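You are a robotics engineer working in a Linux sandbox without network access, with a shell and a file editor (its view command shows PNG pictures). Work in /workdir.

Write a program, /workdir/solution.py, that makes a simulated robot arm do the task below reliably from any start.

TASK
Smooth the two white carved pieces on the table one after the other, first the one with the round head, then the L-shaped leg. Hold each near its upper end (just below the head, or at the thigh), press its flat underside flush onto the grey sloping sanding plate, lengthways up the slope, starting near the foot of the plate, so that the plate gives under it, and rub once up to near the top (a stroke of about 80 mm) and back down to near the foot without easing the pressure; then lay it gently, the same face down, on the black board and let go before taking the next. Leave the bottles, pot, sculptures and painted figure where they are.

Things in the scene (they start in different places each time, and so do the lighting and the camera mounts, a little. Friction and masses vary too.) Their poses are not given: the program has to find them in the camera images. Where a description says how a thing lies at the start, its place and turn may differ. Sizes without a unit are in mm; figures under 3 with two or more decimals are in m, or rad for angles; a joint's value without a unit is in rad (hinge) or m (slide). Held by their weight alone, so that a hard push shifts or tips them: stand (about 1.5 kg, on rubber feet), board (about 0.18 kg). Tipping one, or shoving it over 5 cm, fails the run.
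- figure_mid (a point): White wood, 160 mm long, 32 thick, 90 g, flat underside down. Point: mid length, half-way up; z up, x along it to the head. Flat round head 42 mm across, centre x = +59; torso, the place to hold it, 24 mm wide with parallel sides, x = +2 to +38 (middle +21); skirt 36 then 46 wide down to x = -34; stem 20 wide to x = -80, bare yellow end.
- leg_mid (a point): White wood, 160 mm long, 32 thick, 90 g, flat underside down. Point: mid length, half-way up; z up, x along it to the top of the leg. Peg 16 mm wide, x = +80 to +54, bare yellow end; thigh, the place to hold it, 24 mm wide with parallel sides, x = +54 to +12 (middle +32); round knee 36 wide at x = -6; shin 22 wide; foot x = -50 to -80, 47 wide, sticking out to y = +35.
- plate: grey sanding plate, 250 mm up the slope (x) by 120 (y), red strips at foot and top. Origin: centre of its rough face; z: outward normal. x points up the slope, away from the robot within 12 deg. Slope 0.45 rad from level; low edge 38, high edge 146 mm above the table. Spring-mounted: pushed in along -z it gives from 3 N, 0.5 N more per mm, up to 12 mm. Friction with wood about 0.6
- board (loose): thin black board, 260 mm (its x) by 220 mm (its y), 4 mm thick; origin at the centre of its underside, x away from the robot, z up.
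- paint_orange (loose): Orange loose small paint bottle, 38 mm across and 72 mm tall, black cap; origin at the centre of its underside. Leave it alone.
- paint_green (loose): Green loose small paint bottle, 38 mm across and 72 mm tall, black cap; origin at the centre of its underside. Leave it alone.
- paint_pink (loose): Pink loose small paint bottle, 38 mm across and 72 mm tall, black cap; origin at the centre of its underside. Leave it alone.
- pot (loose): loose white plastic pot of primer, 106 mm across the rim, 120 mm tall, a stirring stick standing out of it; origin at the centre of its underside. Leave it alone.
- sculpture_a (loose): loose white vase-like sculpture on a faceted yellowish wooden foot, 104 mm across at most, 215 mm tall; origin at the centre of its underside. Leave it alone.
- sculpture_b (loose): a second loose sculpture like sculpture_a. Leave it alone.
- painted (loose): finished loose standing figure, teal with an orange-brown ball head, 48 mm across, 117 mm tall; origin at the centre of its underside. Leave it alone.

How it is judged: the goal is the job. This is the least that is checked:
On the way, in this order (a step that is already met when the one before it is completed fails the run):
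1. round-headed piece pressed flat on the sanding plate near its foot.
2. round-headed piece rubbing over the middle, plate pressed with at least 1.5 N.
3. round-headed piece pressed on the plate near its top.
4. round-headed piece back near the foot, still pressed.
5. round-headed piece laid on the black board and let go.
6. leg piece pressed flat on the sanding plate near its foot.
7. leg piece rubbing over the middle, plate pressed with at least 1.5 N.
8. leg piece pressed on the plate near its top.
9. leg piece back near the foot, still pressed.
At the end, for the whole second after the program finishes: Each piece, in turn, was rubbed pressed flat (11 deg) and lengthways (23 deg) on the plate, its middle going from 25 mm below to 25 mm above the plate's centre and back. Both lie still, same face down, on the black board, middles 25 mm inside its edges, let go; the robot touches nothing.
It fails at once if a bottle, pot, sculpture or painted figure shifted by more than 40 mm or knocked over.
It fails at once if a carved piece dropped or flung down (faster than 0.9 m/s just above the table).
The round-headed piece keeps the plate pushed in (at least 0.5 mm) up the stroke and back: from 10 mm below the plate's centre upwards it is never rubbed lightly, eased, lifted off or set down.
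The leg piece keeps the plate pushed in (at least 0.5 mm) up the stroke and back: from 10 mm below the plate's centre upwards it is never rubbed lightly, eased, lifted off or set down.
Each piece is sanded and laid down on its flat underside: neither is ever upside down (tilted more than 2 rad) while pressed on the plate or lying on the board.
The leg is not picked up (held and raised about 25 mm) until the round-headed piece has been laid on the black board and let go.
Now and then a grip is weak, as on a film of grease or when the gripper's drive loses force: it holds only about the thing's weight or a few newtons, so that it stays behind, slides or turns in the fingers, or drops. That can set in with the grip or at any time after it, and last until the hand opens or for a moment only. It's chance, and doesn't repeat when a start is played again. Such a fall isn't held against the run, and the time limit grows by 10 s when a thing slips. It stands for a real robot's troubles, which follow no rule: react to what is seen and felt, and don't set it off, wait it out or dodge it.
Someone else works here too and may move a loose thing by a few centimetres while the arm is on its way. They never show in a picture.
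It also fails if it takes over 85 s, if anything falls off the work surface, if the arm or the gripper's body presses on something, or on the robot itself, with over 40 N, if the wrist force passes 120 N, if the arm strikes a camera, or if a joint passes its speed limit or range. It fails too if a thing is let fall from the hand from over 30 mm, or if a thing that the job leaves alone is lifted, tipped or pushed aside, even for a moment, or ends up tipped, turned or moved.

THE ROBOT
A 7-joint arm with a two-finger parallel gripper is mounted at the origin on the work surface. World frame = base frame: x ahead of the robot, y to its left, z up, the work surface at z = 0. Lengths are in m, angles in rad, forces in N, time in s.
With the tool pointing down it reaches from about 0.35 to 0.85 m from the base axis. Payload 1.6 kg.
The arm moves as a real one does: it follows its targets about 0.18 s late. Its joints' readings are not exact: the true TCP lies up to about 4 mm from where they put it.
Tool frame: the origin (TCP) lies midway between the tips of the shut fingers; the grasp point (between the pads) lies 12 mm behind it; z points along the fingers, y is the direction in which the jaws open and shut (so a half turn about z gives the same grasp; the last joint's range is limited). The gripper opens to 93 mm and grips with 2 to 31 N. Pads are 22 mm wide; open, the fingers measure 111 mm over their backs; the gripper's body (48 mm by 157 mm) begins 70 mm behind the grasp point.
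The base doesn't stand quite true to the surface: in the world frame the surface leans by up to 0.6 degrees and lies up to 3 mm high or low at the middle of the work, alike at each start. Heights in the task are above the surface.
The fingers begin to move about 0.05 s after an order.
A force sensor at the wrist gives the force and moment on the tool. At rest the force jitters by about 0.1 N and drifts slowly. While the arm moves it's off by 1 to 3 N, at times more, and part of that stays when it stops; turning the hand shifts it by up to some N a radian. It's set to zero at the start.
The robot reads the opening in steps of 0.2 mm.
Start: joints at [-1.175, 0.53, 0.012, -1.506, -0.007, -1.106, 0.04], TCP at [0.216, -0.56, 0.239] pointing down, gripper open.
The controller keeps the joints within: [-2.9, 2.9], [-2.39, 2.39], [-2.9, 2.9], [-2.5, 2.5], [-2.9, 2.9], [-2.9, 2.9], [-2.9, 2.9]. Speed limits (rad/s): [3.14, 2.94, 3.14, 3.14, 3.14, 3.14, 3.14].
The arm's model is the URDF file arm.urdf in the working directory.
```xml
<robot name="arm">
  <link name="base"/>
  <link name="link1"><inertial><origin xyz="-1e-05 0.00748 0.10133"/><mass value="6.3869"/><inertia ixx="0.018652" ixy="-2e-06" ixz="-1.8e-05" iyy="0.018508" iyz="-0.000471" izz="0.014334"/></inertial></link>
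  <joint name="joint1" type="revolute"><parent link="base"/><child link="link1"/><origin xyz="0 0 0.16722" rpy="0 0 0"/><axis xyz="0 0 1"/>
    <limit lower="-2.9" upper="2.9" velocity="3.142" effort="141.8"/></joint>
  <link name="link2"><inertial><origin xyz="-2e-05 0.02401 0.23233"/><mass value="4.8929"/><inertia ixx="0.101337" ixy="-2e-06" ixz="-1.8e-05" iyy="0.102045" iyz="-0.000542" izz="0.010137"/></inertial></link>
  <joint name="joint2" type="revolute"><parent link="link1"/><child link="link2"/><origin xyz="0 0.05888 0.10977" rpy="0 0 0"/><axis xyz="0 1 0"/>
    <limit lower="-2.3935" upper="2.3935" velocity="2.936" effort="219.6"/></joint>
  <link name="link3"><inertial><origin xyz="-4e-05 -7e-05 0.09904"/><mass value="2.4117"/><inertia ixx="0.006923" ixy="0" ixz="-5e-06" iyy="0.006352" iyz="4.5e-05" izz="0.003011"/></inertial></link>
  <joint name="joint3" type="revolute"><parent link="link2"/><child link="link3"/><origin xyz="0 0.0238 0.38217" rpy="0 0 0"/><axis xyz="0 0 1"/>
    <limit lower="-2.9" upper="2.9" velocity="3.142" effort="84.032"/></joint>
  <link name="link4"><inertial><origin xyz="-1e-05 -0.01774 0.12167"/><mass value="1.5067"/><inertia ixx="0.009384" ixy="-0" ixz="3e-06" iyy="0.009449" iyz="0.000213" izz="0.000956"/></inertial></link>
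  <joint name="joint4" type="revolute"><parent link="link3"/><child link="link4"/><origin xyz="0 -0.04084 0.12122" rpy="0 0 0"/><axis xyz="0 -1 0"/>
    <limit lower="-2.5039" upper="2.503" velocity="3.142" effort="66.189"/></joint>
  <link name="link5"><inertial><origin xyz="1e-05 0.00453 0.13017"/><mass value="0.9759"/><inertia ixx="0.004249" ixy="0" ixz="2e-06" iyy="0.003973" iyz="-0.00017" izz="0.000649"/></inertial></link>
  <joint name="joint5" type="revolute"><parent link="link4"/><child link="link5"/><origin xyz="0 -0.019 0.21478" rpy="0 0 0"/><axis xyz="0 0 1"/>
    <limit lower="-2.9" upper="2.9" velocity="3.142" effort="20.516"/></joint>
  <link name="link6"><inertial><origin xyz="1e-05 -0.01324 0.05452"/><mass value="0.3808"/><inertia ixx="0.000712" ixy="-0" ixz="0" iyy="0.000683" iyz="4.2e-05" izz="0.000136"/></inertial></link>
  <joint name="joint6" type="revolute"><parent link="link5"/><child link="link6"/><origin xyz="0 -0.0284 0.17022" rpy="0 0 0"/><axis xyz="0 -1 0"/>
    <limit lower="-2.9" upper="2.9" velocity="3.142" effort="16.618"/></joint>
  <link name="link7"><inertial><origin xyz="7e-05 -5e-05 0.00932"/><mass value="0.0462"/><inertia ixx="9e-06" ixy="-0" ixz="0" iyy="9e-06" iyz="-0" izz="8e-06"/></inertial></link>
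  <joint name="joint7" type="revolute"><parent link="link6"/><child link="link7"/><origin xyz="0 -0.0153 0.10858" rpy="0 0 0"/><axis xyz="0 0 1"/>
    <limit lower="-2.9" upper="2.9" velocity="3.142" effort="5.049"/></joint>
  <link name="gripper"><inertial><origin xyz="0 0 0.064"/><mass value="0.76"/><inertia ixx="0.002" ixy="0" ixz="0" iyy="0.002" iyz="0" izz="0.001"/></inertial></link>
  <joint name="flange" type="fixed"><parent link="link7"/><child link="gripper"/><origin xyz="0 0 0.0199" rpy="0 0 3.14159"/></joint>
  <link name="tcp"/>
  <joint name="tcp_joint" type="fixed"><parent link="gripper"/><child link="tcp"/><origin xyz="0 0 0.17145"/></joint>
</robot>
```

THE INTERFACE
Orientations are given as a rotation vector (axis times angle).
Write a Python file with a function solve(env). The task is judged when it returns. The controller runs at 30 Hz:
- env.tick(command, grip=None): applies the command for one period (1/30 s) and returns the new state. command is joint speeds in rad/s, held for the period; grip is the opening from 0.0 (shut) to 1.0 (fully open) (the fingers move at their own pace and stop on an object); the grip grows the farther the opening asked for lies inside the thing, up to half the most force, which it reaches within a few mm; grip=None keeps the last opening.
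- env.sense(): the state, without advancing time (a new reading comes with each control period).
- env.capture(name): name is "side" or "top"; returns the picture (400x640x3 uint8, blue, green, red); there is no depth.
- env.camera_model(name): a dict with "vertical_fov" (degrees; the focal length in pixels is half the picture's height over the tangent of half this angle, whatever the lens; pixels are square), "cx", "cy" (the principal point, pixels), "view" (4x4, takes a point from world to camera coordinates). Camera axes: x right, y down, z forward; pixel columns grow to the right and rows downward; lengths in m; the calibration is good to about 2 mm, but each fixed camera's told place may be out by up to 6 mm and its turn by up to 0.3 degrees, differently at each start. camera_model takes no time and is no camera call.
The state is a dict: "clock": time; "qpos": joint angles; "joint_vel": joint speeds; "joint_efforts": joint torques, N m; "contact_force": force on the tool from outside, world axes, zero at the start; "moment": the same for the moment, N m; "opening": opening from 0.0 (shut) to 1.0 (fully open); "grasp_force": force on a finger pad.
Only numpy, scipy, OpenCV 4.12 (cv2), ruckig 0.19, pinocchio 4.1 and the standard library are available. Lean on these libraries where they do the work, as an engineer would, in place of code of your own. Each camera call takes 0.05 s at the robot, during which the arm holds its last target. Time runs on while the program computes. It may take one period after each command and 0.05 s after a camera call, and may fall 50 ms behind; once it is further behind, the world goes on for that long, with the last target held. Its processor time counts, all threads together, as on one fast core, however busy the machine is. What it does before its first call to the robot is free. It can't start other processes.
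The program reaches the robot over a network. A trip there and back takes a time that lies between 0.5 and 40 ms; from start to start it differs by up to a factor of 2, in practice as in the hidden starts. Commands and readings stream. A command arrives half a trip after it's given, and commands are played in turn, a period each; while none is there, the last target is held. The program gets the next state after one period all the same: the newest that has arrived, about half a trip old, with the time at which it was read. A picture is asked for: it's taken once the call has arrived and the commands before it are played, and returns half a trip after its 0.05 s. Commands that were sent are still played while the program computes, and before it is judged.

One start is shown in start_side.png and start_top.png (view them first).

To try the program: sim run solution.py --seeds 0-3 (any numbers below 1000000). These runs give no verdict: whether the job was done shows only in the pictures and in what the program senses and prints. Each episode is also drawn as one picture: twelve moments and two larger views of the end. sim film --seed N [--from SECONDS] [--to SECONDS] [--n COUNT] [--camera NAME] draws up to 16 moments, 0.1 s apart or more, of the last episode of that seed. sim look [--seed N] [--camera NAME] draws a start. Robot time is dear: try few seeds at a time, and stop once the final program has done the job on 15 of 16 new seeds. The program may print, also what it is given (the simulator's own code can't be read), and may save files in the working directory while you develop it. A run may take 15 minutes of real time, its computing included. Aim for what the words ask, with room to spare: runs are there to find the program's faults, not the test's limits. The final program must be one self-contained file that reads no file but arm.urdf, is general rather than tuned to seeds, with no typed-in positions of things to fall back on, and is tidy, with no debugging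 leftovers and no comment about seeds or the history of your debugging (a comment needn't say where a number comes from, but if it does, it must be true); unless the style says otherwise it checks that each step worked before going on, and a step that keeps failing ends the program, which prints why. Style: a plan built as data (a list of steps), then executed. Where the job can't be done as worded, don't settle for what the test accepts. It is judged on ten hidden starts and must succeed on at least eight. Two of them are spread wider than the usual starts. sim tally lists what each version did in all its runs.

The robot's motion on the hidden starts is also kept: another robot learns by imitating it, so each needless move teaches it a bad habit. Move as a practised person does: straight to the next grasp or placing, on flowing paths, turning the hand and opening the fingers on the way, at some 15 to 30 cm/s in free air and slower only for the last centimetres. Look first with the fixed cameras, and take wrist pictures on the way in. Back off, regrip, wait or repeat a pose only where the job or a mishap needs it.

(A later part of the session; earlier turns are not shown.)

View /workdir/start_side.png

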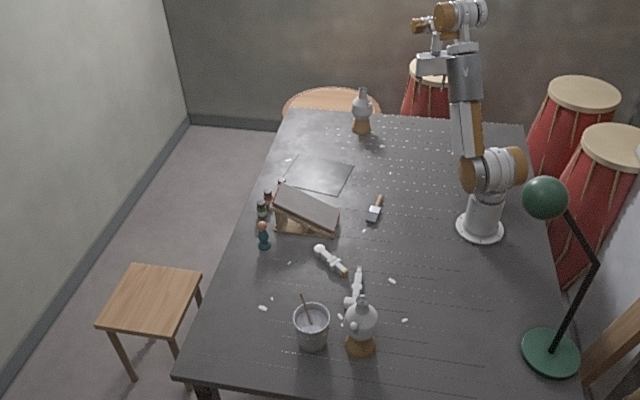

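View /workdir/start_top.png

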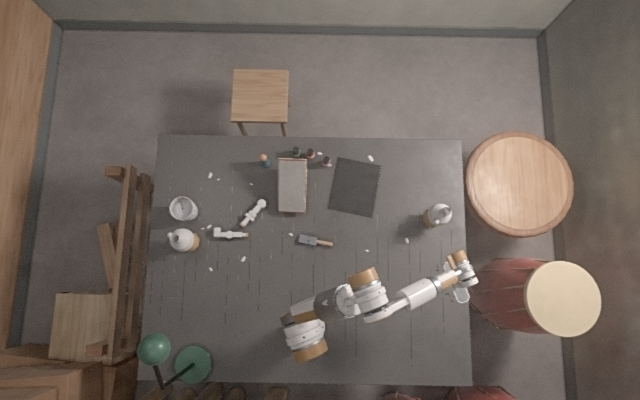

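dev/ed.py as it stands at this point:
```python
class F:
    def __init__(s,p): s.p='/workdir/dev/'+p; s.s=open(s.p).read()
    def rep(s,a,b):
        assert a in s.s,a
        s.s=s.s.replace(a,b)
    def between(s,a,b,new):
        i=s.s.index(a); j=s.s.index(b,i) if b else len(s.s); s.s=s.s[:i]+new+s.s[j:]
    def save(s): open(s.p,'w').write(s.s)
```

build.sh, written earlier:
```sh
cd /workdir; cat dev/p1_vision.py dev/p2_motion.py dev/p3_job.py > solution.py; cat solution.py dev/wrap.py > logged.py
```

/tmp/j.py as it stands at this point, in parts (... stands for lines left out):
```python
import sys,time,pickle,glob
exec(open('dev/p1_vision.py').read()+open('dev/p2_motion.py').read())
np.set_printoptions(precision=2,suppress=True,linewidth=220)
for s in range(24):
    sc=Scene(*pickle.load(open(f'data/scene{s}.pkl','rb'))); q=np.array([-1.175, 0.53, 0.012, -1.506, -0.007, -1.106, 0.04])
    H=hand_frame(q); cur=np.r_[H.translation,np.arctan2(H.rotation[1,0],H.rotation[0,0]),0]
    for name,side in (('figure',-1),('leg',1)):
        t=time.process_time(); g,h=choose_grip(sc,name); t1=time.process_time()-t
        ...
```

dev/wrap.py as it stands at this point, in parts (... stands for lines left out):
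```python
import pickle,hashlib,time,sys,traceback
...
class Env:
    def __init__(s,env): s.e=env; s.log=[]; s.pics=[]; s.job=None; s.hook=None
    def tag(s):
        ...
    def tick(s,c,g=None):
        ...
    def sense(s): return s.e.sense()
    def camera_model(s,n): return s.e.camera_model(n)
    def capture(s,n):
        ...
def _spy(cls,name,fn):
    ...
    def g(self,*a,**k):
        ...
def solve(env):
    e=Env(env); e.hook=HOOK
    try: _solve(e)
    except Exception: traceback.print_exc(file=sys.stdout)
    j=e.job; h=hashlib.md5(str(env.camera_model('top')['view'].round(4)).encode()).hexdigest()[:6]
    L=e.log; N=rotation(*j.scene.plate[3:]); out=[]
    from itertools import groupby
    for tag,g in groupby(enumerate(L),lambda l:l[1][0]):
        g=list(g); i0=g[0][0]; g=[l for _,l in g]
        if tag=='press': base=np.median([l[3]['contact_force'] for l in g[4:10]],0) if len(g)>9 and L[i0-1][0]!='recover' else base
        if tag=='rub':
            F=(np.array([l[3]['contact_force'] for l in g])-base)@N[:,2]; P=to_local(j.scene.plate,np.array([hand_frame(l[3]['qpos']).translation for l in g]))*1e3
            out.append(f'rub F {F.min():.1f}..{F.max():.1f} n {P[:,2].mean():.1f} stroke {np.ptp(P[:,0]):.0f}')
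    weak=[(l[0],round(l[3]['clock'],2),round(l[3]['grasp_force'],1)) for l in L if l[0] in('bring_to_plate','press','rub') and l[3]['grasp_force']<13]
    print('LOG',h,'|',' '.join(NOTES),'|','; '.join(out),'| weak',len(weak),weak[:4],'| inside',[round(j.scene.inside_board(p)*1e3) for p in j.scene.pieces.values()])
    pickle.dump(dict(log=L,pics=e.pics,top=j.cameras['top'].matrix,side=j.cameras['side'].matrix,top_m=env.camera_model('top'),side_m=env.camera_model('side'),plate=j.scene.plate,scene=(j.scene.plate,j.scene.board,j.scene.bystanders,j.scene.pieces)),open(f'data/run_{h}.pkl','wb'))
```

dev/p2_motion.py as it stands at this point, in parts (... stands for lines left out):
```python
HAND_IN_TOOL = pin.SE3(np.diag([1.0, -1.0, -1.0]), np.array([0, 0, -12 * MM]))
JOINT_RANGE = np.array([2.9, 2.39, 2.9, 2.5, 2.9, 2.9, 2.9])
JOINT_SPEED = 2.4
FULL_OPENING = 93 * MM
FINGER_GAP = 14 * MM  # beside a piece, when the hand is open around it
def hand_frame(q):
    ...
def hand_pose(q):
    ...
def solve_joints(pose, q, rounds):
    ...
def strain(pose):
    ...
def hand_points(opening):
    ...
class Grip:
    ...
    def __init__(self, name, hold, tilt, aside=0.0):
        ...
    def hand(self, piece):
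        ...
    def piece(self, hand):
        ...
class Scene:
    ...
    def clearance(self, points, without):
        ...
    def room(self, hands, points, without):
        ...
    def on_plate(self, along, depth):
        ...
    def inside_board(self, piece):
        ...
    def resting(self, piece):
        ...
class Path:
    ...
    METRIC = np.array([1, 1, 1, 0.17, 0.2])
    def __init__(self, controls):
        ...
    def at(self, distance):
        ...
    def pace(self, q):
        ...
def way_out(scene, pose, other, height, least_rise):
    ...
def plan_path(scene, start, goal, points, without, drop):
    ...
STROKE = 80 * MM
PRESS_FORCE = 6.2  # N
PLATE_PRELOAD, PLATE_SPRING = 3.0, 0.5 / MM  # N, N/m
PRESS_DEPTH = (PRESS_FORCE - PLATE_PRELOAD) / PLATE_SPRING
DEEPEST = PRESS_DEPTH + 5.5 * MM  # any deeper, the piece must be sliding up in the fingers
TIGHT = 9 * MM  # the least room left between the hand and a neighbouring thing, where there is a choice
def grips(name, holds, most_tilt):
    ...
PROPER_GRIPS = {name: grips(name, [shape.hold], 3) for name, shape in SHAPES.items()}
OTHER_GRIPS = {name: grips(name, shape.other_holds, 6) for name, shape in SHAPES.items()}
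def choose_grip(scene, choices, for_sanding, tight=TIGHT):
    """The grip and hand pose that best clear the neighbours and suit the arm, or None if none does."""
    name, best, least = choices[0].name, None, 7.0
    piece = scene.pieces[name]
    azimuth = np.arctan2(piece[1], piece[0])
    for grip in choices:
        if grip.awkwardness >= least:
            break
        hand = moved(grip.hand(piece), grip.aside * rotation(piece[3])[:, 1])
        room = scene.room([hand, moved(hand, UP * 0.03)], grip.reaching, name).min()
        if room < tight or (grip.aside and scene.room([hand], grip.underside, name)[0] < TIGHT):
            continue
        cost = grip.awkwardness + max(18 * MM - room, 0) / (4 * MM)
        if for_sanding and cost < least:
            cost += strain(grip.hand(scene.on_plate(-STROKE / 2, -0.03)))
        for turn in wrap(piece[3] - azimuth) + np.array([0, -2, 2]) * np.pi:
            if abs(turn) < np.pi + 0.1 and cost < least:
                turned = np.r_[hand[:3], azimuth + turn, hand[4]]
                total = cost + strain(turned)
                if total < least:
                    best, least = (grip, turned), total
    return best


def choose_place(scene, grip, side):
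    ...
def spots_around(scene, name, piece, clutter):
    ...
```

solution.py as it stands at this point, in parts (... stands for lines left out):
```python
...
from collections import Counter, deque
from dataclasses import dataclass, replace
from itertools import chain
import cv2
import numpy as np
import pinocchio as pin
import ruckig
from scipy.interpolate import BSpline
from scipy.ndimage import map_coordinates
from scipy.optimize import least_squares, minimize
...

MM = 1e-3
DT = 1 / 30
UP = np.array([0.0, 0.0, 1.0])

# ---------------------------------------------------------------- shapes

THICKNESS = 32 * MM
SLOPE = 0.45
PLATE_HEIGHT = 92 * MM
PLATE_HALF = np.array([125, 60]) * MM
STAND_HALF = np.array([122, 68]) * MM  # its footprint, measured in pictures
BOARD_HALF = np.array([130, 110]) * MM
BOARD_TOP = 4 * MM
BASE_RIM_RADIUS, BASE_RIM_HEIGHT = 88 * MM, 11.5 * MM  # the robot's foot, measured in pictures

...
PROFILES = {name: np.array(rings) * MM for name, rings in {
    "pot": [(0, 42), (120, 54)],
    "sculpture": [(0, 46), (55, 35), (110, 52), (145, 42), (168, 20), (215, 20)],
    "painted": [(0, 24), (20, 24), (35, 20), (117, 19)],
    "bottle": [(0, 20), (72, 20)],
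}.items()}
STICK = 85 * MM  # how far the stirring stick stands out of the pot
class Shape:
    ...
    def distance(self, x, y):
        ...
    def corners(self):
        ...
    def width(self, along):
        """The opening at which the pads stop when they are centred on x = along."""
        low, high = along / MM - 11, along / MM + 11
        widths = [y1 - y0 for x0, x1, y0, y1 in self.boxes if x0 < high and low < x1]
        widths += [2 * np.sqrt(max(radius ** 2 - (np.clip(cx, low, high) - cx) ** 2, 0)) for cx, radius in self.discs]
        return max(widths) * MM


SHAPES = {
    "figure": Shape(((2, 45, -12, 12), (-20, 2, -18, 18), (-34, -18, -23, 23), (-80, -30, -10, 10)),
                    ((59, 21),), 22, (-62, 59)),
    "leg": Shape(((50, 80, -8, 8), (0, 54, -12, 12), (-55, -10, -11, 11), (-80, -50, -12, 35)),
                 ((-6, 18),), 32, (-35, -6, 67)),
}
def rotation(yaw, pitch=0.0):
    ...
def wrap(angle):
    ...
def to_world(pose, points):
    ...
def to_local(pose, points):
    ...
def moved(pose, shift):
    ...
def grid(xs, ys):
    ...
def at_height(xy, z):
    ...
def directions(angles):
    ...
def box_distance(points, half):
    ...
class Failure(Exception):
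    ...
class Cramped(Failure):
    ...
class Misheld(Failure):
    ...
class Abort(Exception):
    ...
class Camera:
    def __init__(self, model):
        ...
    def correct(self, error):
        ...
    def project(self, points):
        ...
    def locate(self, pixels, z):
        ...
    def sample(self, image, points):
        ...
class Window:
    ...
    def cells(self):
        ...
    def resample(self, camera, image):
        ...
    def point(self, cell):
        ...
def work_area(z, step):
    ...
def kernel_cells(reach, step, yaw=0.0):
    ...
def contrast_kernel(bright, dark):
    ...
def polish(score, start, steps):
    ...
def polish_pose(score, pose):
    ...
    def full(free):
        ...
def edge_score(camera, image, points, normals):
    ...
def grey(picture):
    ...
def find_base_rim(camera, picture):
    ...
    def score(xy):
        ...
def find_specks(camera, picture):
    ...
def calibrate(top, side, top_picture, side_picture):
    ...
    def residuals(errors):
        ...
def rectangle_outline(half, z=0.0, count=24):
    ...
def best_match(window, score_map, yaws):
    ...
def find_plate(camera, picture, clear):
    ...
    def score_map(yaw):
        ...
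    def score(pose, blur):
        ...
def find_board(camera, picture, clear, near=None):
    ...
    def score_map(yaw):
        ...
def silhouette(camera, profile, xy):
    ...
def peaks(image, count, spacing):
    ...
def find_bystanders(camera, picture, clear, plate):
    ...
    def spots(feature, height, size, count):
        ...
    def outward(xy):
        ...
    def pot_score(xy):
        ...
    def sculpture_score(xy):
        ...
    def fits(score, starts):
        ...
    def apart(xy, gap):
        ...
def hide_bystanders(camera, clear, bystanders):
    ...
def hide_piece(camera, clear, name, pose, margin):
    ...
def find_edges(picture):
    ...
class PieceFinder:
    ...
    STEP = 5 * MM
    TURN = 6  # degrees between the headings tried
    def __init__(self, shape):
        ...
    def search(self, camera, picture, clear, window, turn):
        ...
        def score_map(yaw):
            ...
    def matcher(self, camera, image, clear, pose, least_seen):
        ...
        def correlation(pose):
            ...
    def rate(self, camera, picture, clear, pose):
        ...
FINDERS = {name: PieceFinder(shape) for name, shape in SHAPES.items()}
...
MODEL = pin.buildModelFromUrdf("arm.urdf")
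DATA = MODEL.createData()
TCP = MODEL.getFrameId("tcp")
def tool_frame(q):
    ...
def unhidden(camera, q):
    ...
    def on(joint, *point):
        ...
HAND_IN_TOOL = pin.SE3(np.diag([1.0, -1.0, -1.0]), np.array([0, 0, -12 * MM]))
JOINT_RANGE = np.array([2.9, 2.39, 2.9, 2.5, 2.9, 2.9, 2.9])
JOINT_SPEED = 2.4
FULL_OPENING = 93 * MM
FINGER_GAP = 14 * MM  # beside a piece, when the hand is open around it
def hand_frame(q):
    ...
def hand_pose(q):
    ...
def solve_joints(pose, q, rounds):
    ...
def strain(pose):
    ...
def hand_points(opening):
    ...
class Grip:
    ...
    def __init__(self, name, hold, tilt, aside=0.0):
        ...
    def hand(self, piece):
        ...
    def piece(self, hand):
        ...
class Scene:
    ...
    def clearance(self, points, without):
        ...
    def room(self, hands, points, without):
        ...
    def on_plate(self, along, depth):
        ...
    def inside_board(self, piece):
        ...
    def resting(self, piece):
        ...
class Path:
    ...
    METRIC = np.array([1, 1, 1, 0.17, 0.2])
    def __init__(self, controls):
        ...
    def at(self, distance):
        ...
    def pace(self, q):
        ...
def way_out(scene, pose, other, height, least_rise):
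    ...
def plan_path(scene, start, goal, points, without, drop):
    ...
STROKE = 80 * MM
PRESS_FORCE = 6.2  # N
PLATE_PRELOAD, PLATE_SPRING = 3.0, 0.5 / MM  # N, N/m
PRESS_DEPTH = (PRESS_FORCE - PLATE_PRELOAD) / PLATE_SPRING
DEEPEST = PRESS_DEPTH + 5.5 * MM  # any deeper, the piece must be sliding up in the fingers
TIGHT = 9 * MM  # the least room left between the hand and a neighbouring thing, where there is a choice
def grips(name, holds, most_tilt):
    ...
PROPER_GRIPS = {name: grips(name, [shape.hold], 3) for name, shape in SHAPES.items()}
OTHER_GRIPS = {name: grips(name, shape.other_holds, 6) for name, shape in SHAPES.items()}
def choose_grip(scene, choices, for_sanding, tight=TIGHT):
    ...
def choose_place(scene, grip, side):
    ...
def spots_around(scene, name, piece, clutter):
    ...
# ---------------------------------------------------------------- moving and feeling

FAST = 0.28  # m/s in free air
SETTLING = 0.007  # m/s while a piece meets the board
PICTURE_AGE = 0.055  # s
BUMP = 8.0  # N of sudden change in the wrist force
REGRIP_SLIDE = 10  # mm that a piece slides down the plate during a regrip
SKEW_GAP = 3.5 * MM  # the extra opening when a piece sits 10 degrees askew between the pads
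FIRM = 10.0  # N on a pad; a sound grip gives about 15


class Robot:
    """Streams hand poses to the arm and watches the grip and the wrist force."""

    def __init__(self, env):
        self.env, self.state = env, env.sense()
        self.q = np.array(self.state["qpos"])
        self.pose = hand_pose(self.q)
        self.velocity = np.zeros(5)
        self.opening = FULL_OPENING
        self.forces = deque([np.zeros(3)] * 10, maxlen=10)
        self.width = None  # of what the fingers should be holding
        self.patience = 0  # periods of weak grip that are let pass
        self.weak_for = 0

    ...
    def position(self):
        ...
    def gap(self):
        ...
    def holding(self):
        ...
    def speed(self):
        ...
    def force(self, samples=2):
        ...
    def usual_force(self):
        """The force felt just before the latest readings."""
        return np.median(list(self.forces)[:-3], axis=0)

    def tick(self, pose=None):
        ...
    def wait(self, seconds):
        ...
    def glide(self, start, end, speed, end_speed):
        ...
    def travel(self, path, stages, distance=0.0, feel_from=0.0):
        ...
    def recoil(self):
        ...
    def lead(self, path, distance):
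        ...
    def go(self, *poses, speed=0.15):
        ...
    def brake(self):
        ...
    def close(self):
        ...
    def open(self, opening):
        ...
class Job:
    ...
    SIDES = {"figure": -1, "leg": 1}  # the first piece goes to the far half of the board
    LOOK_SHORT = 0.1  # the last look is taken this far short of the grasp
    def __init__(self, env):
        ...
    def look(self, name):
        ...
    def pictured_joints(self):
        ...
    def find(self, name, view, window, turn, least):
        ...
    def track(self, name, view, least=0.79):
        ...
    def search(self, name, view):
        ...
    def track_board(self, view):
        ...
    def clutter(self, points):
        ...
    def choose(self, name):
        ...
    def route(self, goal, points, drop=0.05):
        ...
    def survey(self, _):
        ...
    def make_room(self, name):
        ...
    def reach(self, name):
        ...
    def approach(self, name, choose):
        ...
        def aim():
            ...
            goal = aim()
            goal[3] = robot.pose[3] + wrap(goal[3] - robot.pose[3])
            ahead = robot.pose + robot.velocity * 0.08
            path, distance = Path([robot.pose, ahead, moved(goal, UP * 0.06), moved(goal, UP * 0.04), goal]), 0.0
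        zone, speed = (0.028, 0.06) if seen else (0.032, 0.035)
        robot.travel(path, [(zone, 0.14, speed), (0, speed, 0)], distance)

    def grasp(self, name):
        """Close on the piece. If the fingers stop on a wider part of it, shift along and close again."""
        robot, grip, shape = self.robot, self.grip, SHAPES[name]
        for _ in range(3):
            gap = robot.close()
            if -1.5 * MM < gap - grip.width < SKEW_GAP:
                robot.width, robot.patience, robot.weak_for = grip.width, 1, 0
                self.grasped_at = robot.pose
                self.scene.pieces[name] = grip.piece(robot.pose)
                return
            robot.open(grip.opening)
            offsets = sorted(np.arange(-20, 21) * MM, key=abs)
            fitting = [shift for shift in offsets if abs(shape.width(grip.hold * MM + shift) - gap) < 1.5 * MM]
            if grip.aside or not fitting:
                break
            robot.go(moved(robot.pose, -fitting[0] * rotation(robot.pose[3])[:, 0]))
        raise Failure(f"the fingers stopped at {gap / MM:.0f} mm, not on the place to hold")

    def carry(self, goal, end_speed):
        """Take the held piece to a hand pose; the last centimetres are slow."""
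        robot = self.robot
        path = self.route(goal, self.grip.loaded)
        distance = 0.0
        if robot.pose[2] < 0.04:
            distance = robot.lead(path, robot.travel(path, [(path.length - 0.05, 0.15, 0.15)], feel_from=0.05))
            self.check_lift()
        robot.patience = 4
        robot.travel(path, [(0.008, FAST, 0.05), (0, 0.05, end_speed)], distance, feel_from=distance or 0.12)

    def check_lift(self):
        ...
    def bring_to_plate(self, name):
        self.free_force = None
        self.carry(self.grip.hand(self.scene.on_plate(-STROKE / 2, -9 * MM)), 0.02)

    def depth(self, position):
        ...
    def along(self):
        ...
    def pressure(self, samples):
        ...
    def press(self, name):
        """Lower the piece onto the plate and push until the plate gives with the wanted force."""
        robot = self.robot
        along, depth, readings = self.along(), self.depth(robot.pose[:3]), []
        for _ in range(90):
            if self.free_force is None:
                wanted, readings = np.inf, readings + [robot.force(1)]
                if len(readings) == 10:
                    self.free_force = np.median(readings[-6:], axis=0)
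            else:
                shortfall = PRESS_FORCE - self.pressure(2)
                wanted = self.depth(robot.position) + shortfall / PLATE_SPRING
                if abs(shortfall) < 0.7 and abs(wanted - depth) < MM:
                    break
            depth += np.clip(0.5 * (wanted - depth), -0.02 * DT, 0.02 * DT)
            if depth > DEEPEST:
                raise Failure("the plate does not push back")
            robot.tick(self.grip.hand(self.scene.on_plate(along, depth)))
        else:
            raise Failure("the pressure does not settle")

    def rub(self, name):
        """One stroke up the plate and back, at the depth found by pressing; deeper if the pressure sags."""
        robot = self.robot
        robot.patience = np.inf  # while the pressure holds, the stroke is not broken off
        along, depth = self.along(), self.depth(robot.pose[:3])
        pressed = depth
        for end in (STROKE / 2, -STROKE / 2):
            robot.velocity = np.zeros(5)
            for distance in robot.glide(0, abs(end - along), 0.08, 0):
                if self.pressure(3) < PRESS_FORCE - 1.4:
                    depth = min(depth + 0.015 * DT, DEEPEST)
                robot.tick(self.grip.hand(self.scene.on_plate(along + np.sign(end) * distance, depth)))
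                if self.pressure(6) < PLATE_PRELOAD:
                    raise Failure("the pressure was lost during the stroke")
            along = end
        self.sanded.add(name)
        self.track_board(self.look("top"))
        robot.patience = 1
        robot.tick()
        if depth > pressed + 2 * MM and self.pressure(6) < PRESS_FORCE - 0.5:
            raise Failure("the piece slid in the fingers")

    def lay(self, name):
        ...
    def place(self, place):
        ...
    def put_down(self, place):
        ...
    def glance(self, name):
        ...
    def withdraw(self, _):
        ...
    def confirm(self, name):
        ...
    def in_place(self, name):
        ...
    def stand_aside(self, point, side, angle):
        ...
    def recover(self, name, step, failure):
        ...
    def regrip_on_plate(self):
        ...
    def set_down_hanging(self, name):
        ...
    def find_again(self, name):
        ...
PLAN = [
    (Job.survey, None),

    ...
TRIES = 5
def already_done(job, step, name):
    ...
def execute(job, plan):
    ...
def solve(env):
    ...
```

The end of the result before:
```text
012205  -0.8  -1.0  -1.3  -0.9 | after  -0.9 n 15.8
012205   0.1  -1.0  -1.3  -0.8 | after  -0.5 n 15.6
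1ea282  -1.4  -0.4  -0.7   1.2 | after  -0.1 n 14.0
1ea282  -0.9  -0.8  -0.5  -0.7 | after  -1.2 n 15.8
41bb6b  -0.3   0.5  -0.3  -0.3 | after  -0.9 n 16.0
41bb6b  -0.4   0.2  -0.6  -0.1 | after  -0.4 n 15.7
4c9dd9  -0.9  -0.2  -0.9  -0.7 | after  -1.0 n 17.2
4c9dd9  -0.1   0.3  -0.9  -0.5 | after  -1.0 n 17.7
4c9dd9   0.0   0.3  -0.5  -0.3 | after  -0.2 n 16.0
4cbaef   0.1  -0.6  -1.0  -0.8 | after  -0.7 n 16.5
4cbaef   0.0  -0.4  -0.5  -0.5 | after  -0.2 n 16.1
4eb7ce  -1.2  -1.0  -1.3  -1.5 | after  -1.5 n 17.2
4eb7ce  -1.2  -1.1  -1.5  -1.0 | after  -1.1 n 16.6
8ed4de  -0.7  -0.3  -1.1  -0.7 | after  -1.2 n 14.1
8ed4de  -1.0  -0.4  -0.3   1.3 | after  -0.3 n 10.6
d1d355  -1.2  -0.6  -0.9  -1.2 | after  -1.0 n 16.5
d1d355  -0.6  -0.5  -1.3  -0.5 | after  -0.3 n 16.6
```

```bash
cd /workdir && python3 - <<'E'
import sys; sys.path.insert(0,'dev')
from ed import F
f=F('p3_job.py')
f.between('    def grasp(self, name):','    def carry(self, goal', '''    def grasp(self, name):
        """Close on the piece. If the fingers stop too soon, close again: turned after the piece if
        closing from one side has swung it askew, else shifted along, off its wider part."""
        robot, grip, shape = self.robot, self.grip, SHAPES[name]
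        for _ in range(3):
            gap = robot.close()
            excess = gap - grip.width
            if -1.5 * MM < excess < (1.5 if grip.aside else 3.5) * MM:
                robot.width, robot.patience, robot.weak_for = grip.width, 1, 0
                self.grasped_at = robot.pose
                self.scene.pieces[name] = grip.piece(robot.pose)
                return
            robot.open(grip.opening)
            offsets = sorted(np.arange(-20, 21) * MM, key=abs)
            fitting = [shift for shift in offsets if abs(shape.width(grip.hold * MM + shift) - gap) < 1.5 * MM]
            if grip.aside and 0 < excess < 6 * MM:
                robot.go(robot.pose + [0, 0, 0, np.sign(grip.aside * grip.hold) * excess / PAD_WIDTH, 0])
            elif fitting:
                robot.go(moved(robot.pose, -fitting[0] * rotation(robot.pose[3])[:, 0]))
            else:
                break
        raise Failure(f"the fingers stopped at {gap / MM:.0f} mm, not on the place to hold")

''')
f.rep('''SKEW_GAP = 3.5 * MM  # the extra opening when a piece sits 10 degrees askew between the pads
''','')
f.rep("deque([np.zeros(3)] * 10, maxlen=10)","deque([np.zeros(3)] * 20, maxlen=20)")
f.rep("list(self.forces)[:-3]","list(self.forces)[-10:-3]")
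f.rep('''        self.free_force = None
        self.carry(self.grip.hand(self.scene.on_plate(-STROKE / 2, -9 * MM)), 0.02)
''','''        self.carry(self.grip.hand(self.scene.on_plate(-STROKE / 2, -9 * MM)), 0.02)
        self.free_force = np.median(self.robot.forces, axis=0)
''')
f.between('        along, depth, readings =','            depth += np.clip','''        along, depth = self.along(), self.depth(robot.pose[:3])
        for _ in range(90):
            shortfall = PRESS_FORCE - self.pressure(2)
            wanted = self.depth(robot.position) + shortfall / PLATE_SPRING
            if abs(shortfall) < 0.7 and abs(wanted - depth) < MM:
                return
''')
f.rep('''        else:
            raise Failure("the pressure does not settle")''','''        raise Failure("the pressure does not settle")''')
f.save()
f=F('p1_vision.py')
f.rep("THICKNESS = 32 * MM\n","THICKNESS = 32 * MM\nPAD_WIDTH = 22 * MM\n")
f.rep("low, high = along / MM - 11, along / MM + 11","low, high = (along - PAD_WIDTH / 2) / MM, (along + PAD_WIDTH / 2) / MM")
f.save()
f=F('wrap.py')
f.rep("base=np.median([l[3]['contact_force'] for l in g[4:10]],0) if len(g)>9 and L[i0-1][0]!='recover' else base","base=np.median([l[3]['contact_force'] for l in L[i0-20:i0]],0) if L[i0-1][0]!='recover' else base")
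f.save()
E
sh dev/build.sh; python3 -c "
exec(open('solution.py').read())
for n,s in SHAPES.items(): print(n,[(h,round(s.width(h*MM)*1e3,1)) for h in (s.hold,s.hold+8,s.hold+10,*s.other_holds)])"
sim run logged.py --seeds 65
cat logged.py dev/inject.py > inj.py; echo "FAULTS=[('lay',2,0.5,999,23.9,0)];BLIND=0" >> inj.py; sim run inj.py --seeds 7
```

```text
figure [(22, 24.0), (30, 24.0), (32, np.float64(27.2)), (-62, 20.0), (59, np.float64(42.0))]
leg [(32, 24.0), (40, 24.0), (42, 24.0), (-35, 22.0), (-6, np.float64(36.0)), (67, 16.0)]
seed 65: ran (34.08 s, 0.55 s of it while the program computed)
  peaks (forces smoothed over 0.04 s; joint_speed as a share of its limit): {'wrist_N': 6.3, 'joint_speed': 0.43}; upsets: ['figure was moved 23 mm at 3.9 s']
  printed:
    both pieces are sanded and lie on the board
    LOG 8ed4de | T0.96/284 T0.85/126 S0.95/21 r0.93 T0.86/0 S0.77/1 r0.89 T0.96/3 T0.96/3 T0.96/0 T0.96/0 T0.96/0 | rub F 4.8..7.0 n 14.3 stroke 80; rub F 5.2..6.8 n 15.1 stroke 79 | weak 0 [] | inside [66, 71]
seed 65 drawn, picture: /workdir/pics/film_118_65.png
1 run
seed 7: ran (41.17 s, 0.72 s of it while the program computed)
  peaks (forces smoothed over 0.04 s; joint_speed as a share of its limit): {'wrist_N': 6.65, 'joint_speed': 0.59}
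  printed:
    21.2 s, bring_to_plate leg: the grip went weak
    inject lay 2 29.4
    29.7 s, lay leg: the grip went weak
    both pieces are sanded and lie on the board
    LOG 4c9dd9 | T0.96/299 T0.96/407 S0.91/2 r0.89 T0.94/1 S0.95/1 r0.88 T0.96/5 S0.79/2 T0.95/0 T0.96/151 T0.96/1 T0.95/0 T0.95/0 T0.96/0 | rub F 5.6..7.5 n 15.2 stroke 80; rub F 5.0..7.1 n 14.5 stroke 80 | weak 2 [('bring_to_plate', 21.18, 8.7), ('bring_to_plate', 21.21, 4.0)] | inside [67, 68]
seed 7 drawn, picture: /workdir/pics/film_119_7.png
1 run
```

```bash
cd /workdir && cat logged.py dev/inject.py > inj.py; echo "FAULTS=[('lay',1,0.6,999,23.97,0),('bring_to_plate',2,1.2,999,23.97,0)];BLIND=0" >> inj.py; sim run inj.py --seeds 3
```

```text
seed 3: ran (38.97 s, 0.97 s of it while the program computed)
  peaks (forces smoothed over 0.04 s; joint_speed as a share of its limit): {'wrist_N': 6.18, 'joint_speed': 0.57}; upsets: ['figure was moved 25 mm at 3.5 s']
  printed:
    inject lay 1 13.1
    13.4 s, lay figure: the grip went weak
    inject bring_to_plate 2 26.9
    27.2 s, bring_to_plate leg: the grip went weak
      while setting it down: the piece was not felt to come to rest
    37.1 s, make_room leg: the hand does not fit where the piece lies
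    37.1 s, make_room leg: the hand does not fit where the piece lies
    37.1 s, make_room leg: the hand does not fit where the piece lies
    37.1 s, make_room leg: the hand does not fit where the piece lies
    37.1 s, make_room leg: the hand does not fit where the piece lies
    stopped: make_room leg keeps failing: the hand does not fit where the piece lies
    LOG 012205 | T0.95/304 T0.96/210 S0.94/24 r0.86 S0.85/5 T0.97/0 S0.96/1 r0.85 S0.32/74 T0.95/0 T0.91/139 | rub F 5.4..7.0 n 15.3 stroke 79 | weak 5 [('bring_to_plate', 27.02, 0.4), ('bring_to_plate', 27.06, 0.3), ('bring_to_plate', 27.09, 0.2), ('bring_to_plate', 27.12, 0.0)] | inside [63, -352]
seed 3 drawn, picture: /workdir/pics/film_120_3.png
1 run
```

View /workdir/pics/film_120_3.png

```bash
cd /workdir && python3 dev/plot.py 012205 25 37 /tmp/a.png && sim film --seed 3 --from 26.8 --to 33 --n 16 --camera side
```

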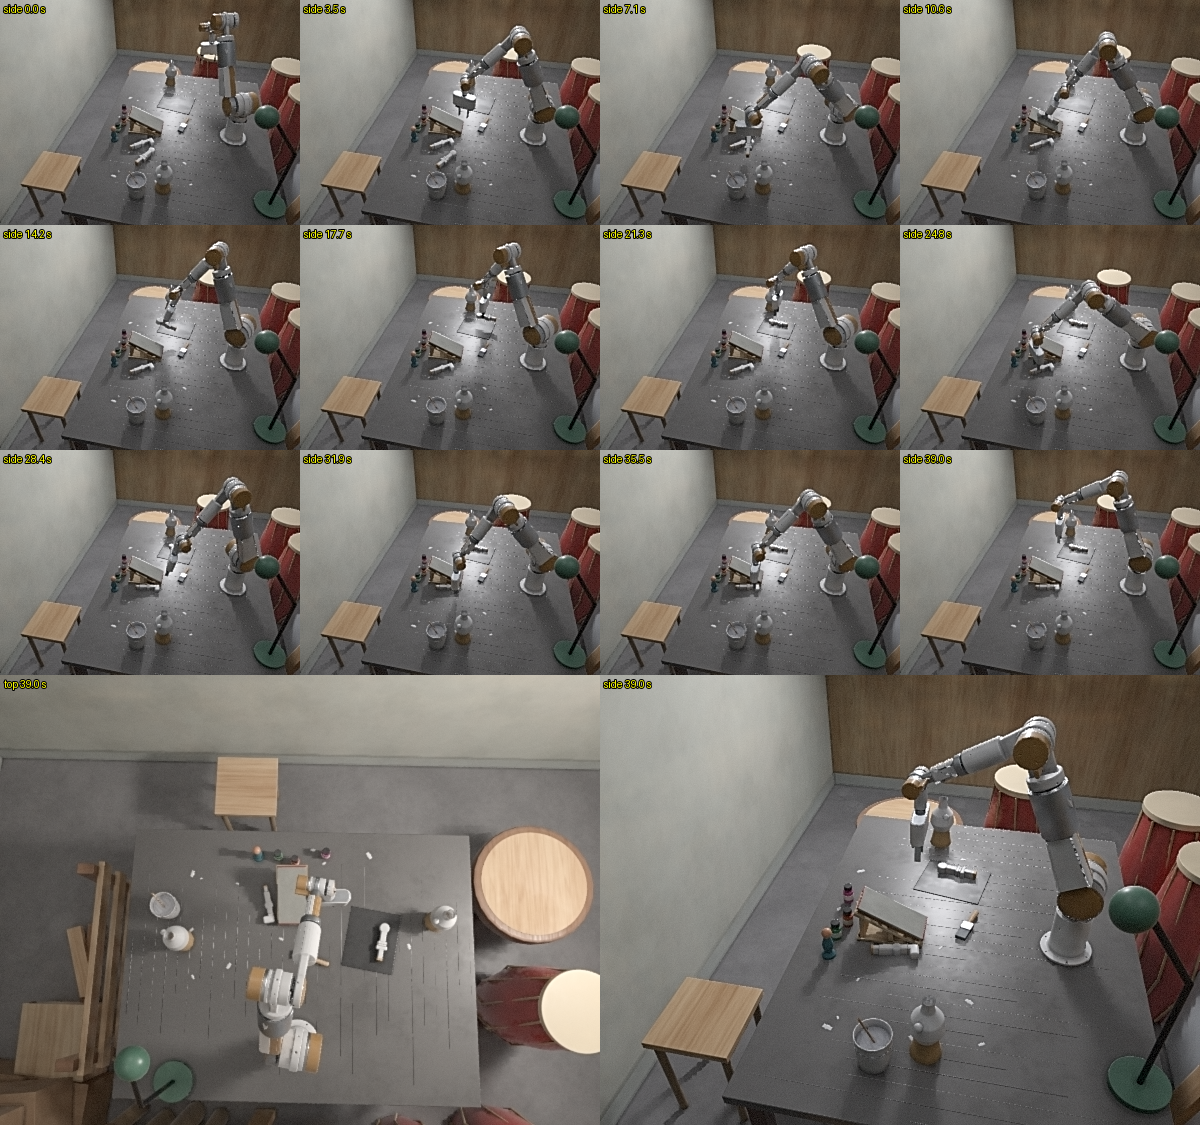

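```text
picture: /workdir/pics/part_5_3.png
```

```bash
cd /workdir && cat > /tmp/fit.py <<'E'
import pickle
exec(open('solution.py').read())
d=pickle.load(open('data/run_012205.pkl','rb')); sc=Scene(*d['scene'])
p=sc.pieces['leg']; print(to_local(np.r_[sc.plate[:4],0],p[:3]),p[3]-sc.plate[3])
R=[]
for g in OTHER_GRIPS['leg']+PROPER_GRIPS['leg']:
    hand=moved(g.hand(p),g.aside*rotation(p[3])[:,1])
    R.append((round(sc.room([hand,moved(hand,UP*.03)],g.reaching,'leg').min()*1e3,1),g.hold,round(g.tilt,2),g.aside,round(sc.room([hand],g.underside,'leg')[0]*1e3,1),round(g.awkwardness,1),round(strain(hand),1)))
for r in sorted(R,reverse=True)[:15]: print(r)
E
python3 /tmp/fit.py
```

```text
[-0.02190225  0.10529015 -0.076     ] 0.1842735133784916
(np.float64(3.5), 67, -0.72, 0.024, np.float64(34.4), 4.3, np.float64(0.0))
(np.float64(2.3), 67, -0.6, 0.024, np.float64(34.4), 3.8, np.float64(0.0))
(np.float64(1.1), 67, -0.48, 0.024, np.float64(34.4), 3.4, np.float64(0.0))
(np.float64(0.2), -35, 0.0, 0.024, np.float64(34.4), 1.4, np.float64(0.0))
(np.float64(-0.2), 67, -0.36, 0.024, np.float64(34.4), 2.9, np.float64(0.0))
(np.float64(-0.2), -35, 0.12, 0.024, np.float64(34.4), 1.9, np.float64(0.0))
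(np.float64(-0.5), -35, 0.24, 0.024, np.float64(34.4), 2.4, np.float64(0.0))
(np.float64(-0.7), -35, 0.36, 0.024, np.float64(34.4), 2.9, np.float64(0.0))
(np.float64(-1.0), -35, 0.48, 0.024, np.float64(34.4), 3.4, np.float64(0.0))
(np.float64(-1.1), -35, 0.6, 0.024, np.float64(34.4), 3.8, np.float64(0.0))
(np.float64(-1.3), -35, 0.72, 0.024, np.float64(34.4), 4.3, np.float64(0.0))
(np.float64(-1.6), 67, -0.24, 0.024, np.float64(34.4), 2.4, np.float64(0.0))
(np.float64(-2.2), -35, 0.0, 0.012, np.float64(22.6), 0.7, np.float64(0.0))
(np.float64(-2.4), -35, -0.12, 0.024, np.float64(34.4), 1.9, np.float64(0.0))
(np.float64(-2.5), -35, 0.12, 0.012, np.float64(22.6), 1.2, np.float64(0.0))
```

```bash
cd /workdir && python3 - <<'E'
import sys; sys.path.insert(0,'dev')
from ed import F
f=F('p2_motion.py')
f.rep("name, best, least = choices[0].name, None, 7.0","name, best, least = choices[0].name, None, 7.0 + (TIGHT - tight) / (4 * MM)")
f.save()
E
sh dev/build.sh; cat logged.py dev/inject.py > inj.py; echo "FAULTS=[('bring_to_plate',2,1.2,999,23.9,0)];BLIND=0" >> inj.py; sim run inj.py --seeds 3; python3 dev/plot.py 012205 19 36 /tmp/a.png
```

View /tmp/a.png

```text
seed 3: ran (43.6 s, 0.47 s of it while the program computed)
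  peaks (forces smoothed over 0.04 s; joint_speed as a share of its limit): {'wrist_N': 10.09, 'joint_speed': 0.57}; upsets: ['figure was moved 25 mm at 3.4 s']
  printed:
    inject bring_to_plate 2 21.3
    21.6 s, bring_to_plate leg: the grip went weak
      while setting it down: the piece was not felt to come to rest
    both pieces are sanded and lie on the board
    LOG 012205 | T0.95/304 T0.96/210 S0.94/24 r0.85 T0.97/0 S0.96/1 r0.92 S0.89/7 S0.89/0 r0.79 T0.95/5 T0.95/4 T0.95/0 T0.95/0 T0.95/0 | rub F 4.7..6.6 n 17.9 stroke 79; rub F 5.5..7.1 n 15.2 stroke 79 | weak 6 [('bring_to_plate', 8.36, 11.4), ('bring_to_plate', 21.45, 9.3), ('bring_to_plate', 21.48, 8.1), ('bring_to_plate', 21.52, 7.8)] | inside [63, 72]
seed 3 drawn, picture: /workdir/pics/film_121_3.png
1 run
```

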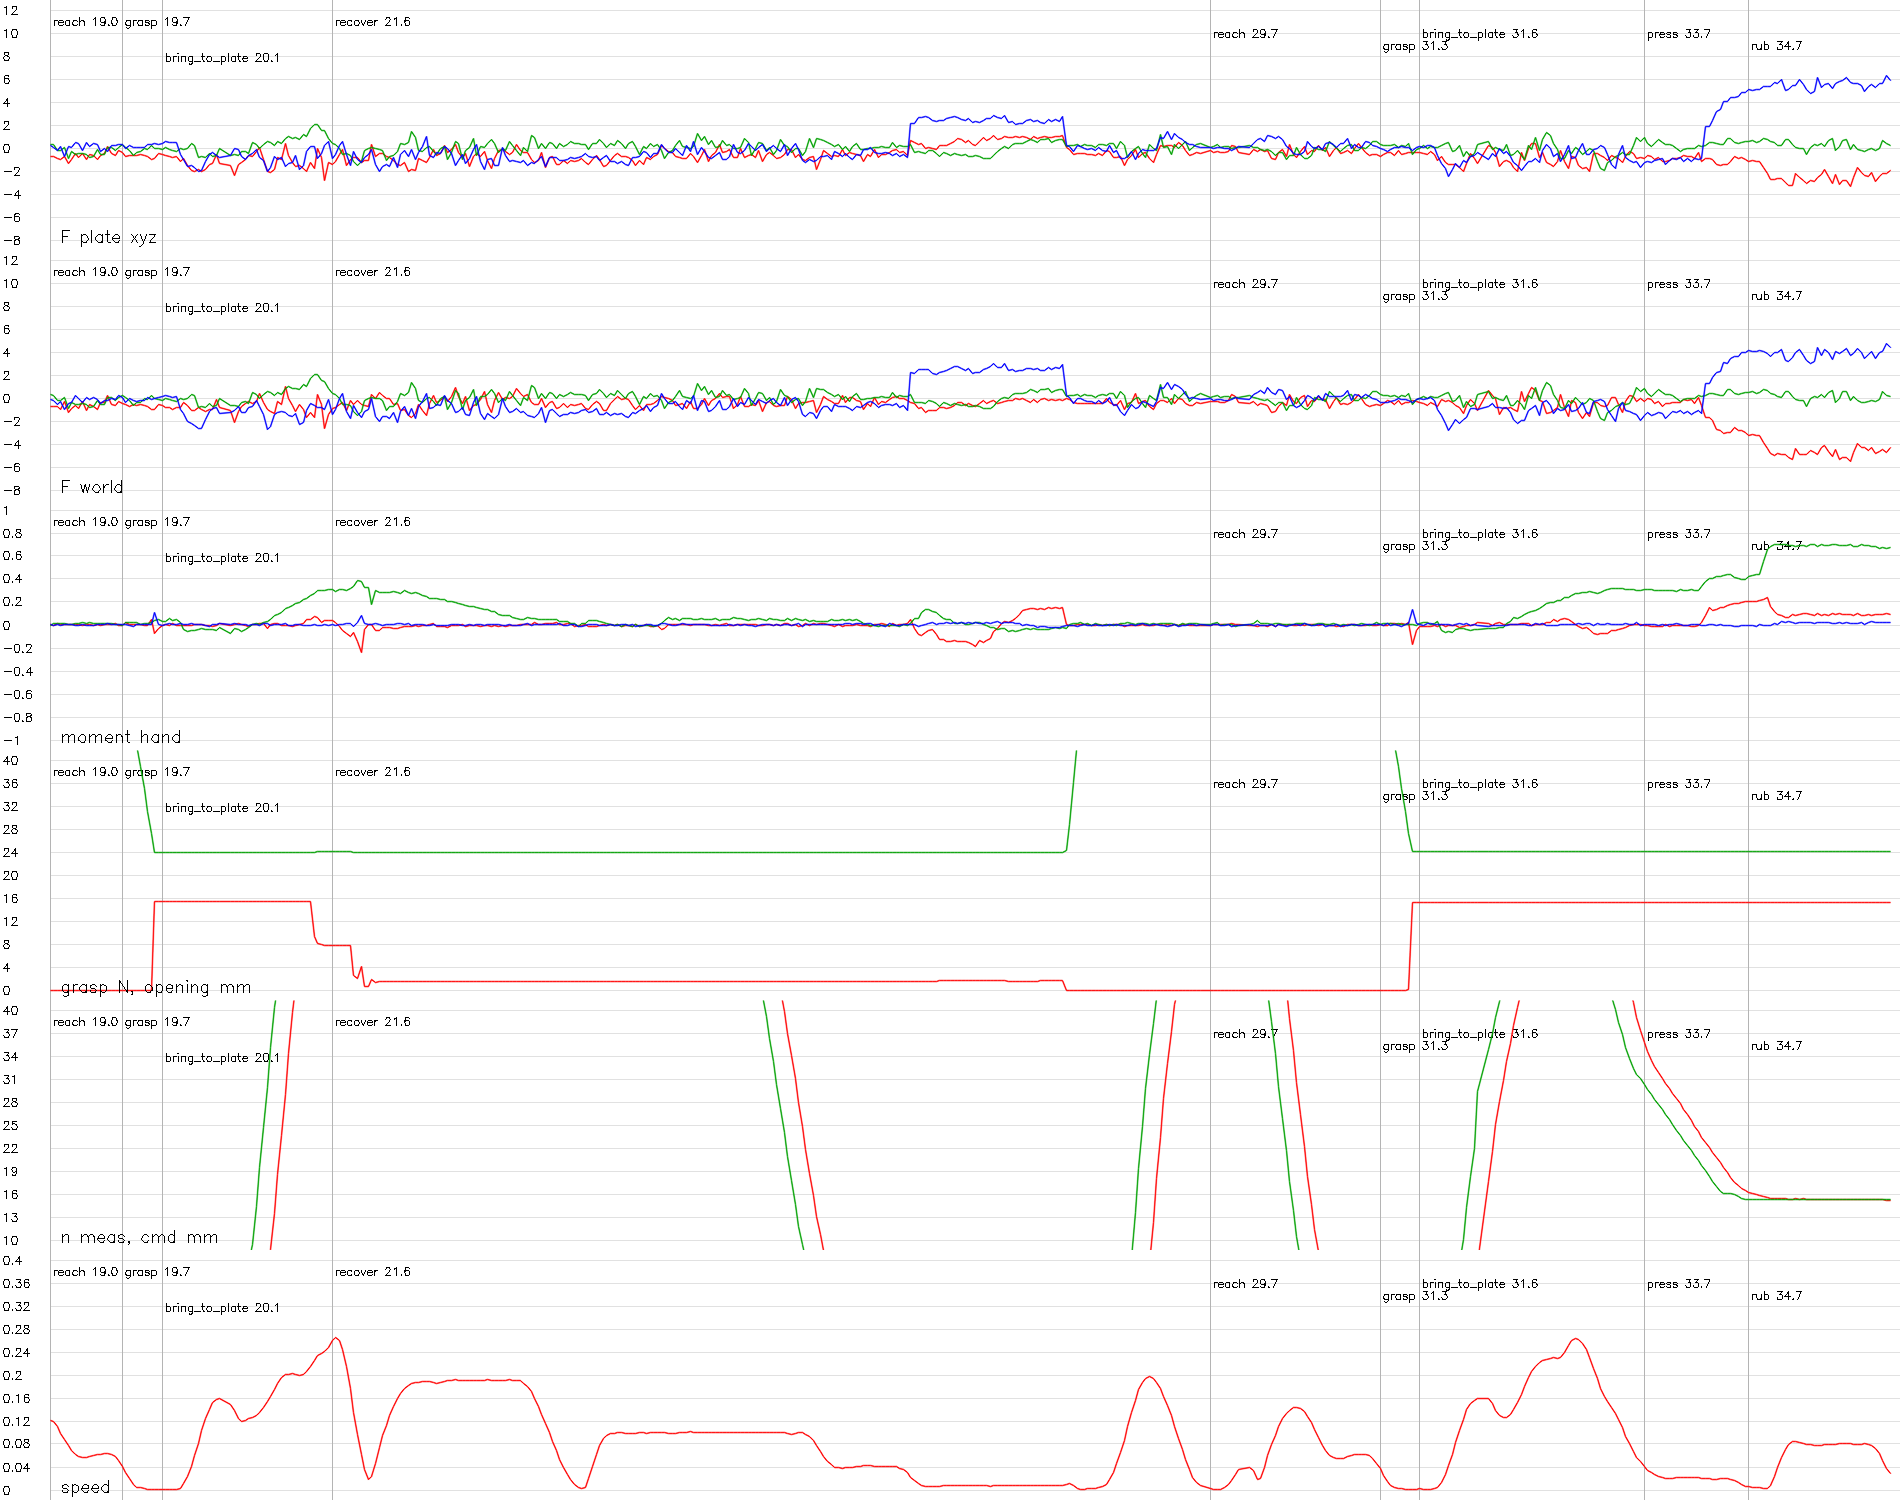

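```bash
cd /workdir && python3 dev/plot.py 012205 5 16 /tmp/a.png
```

View /tmp/a.png

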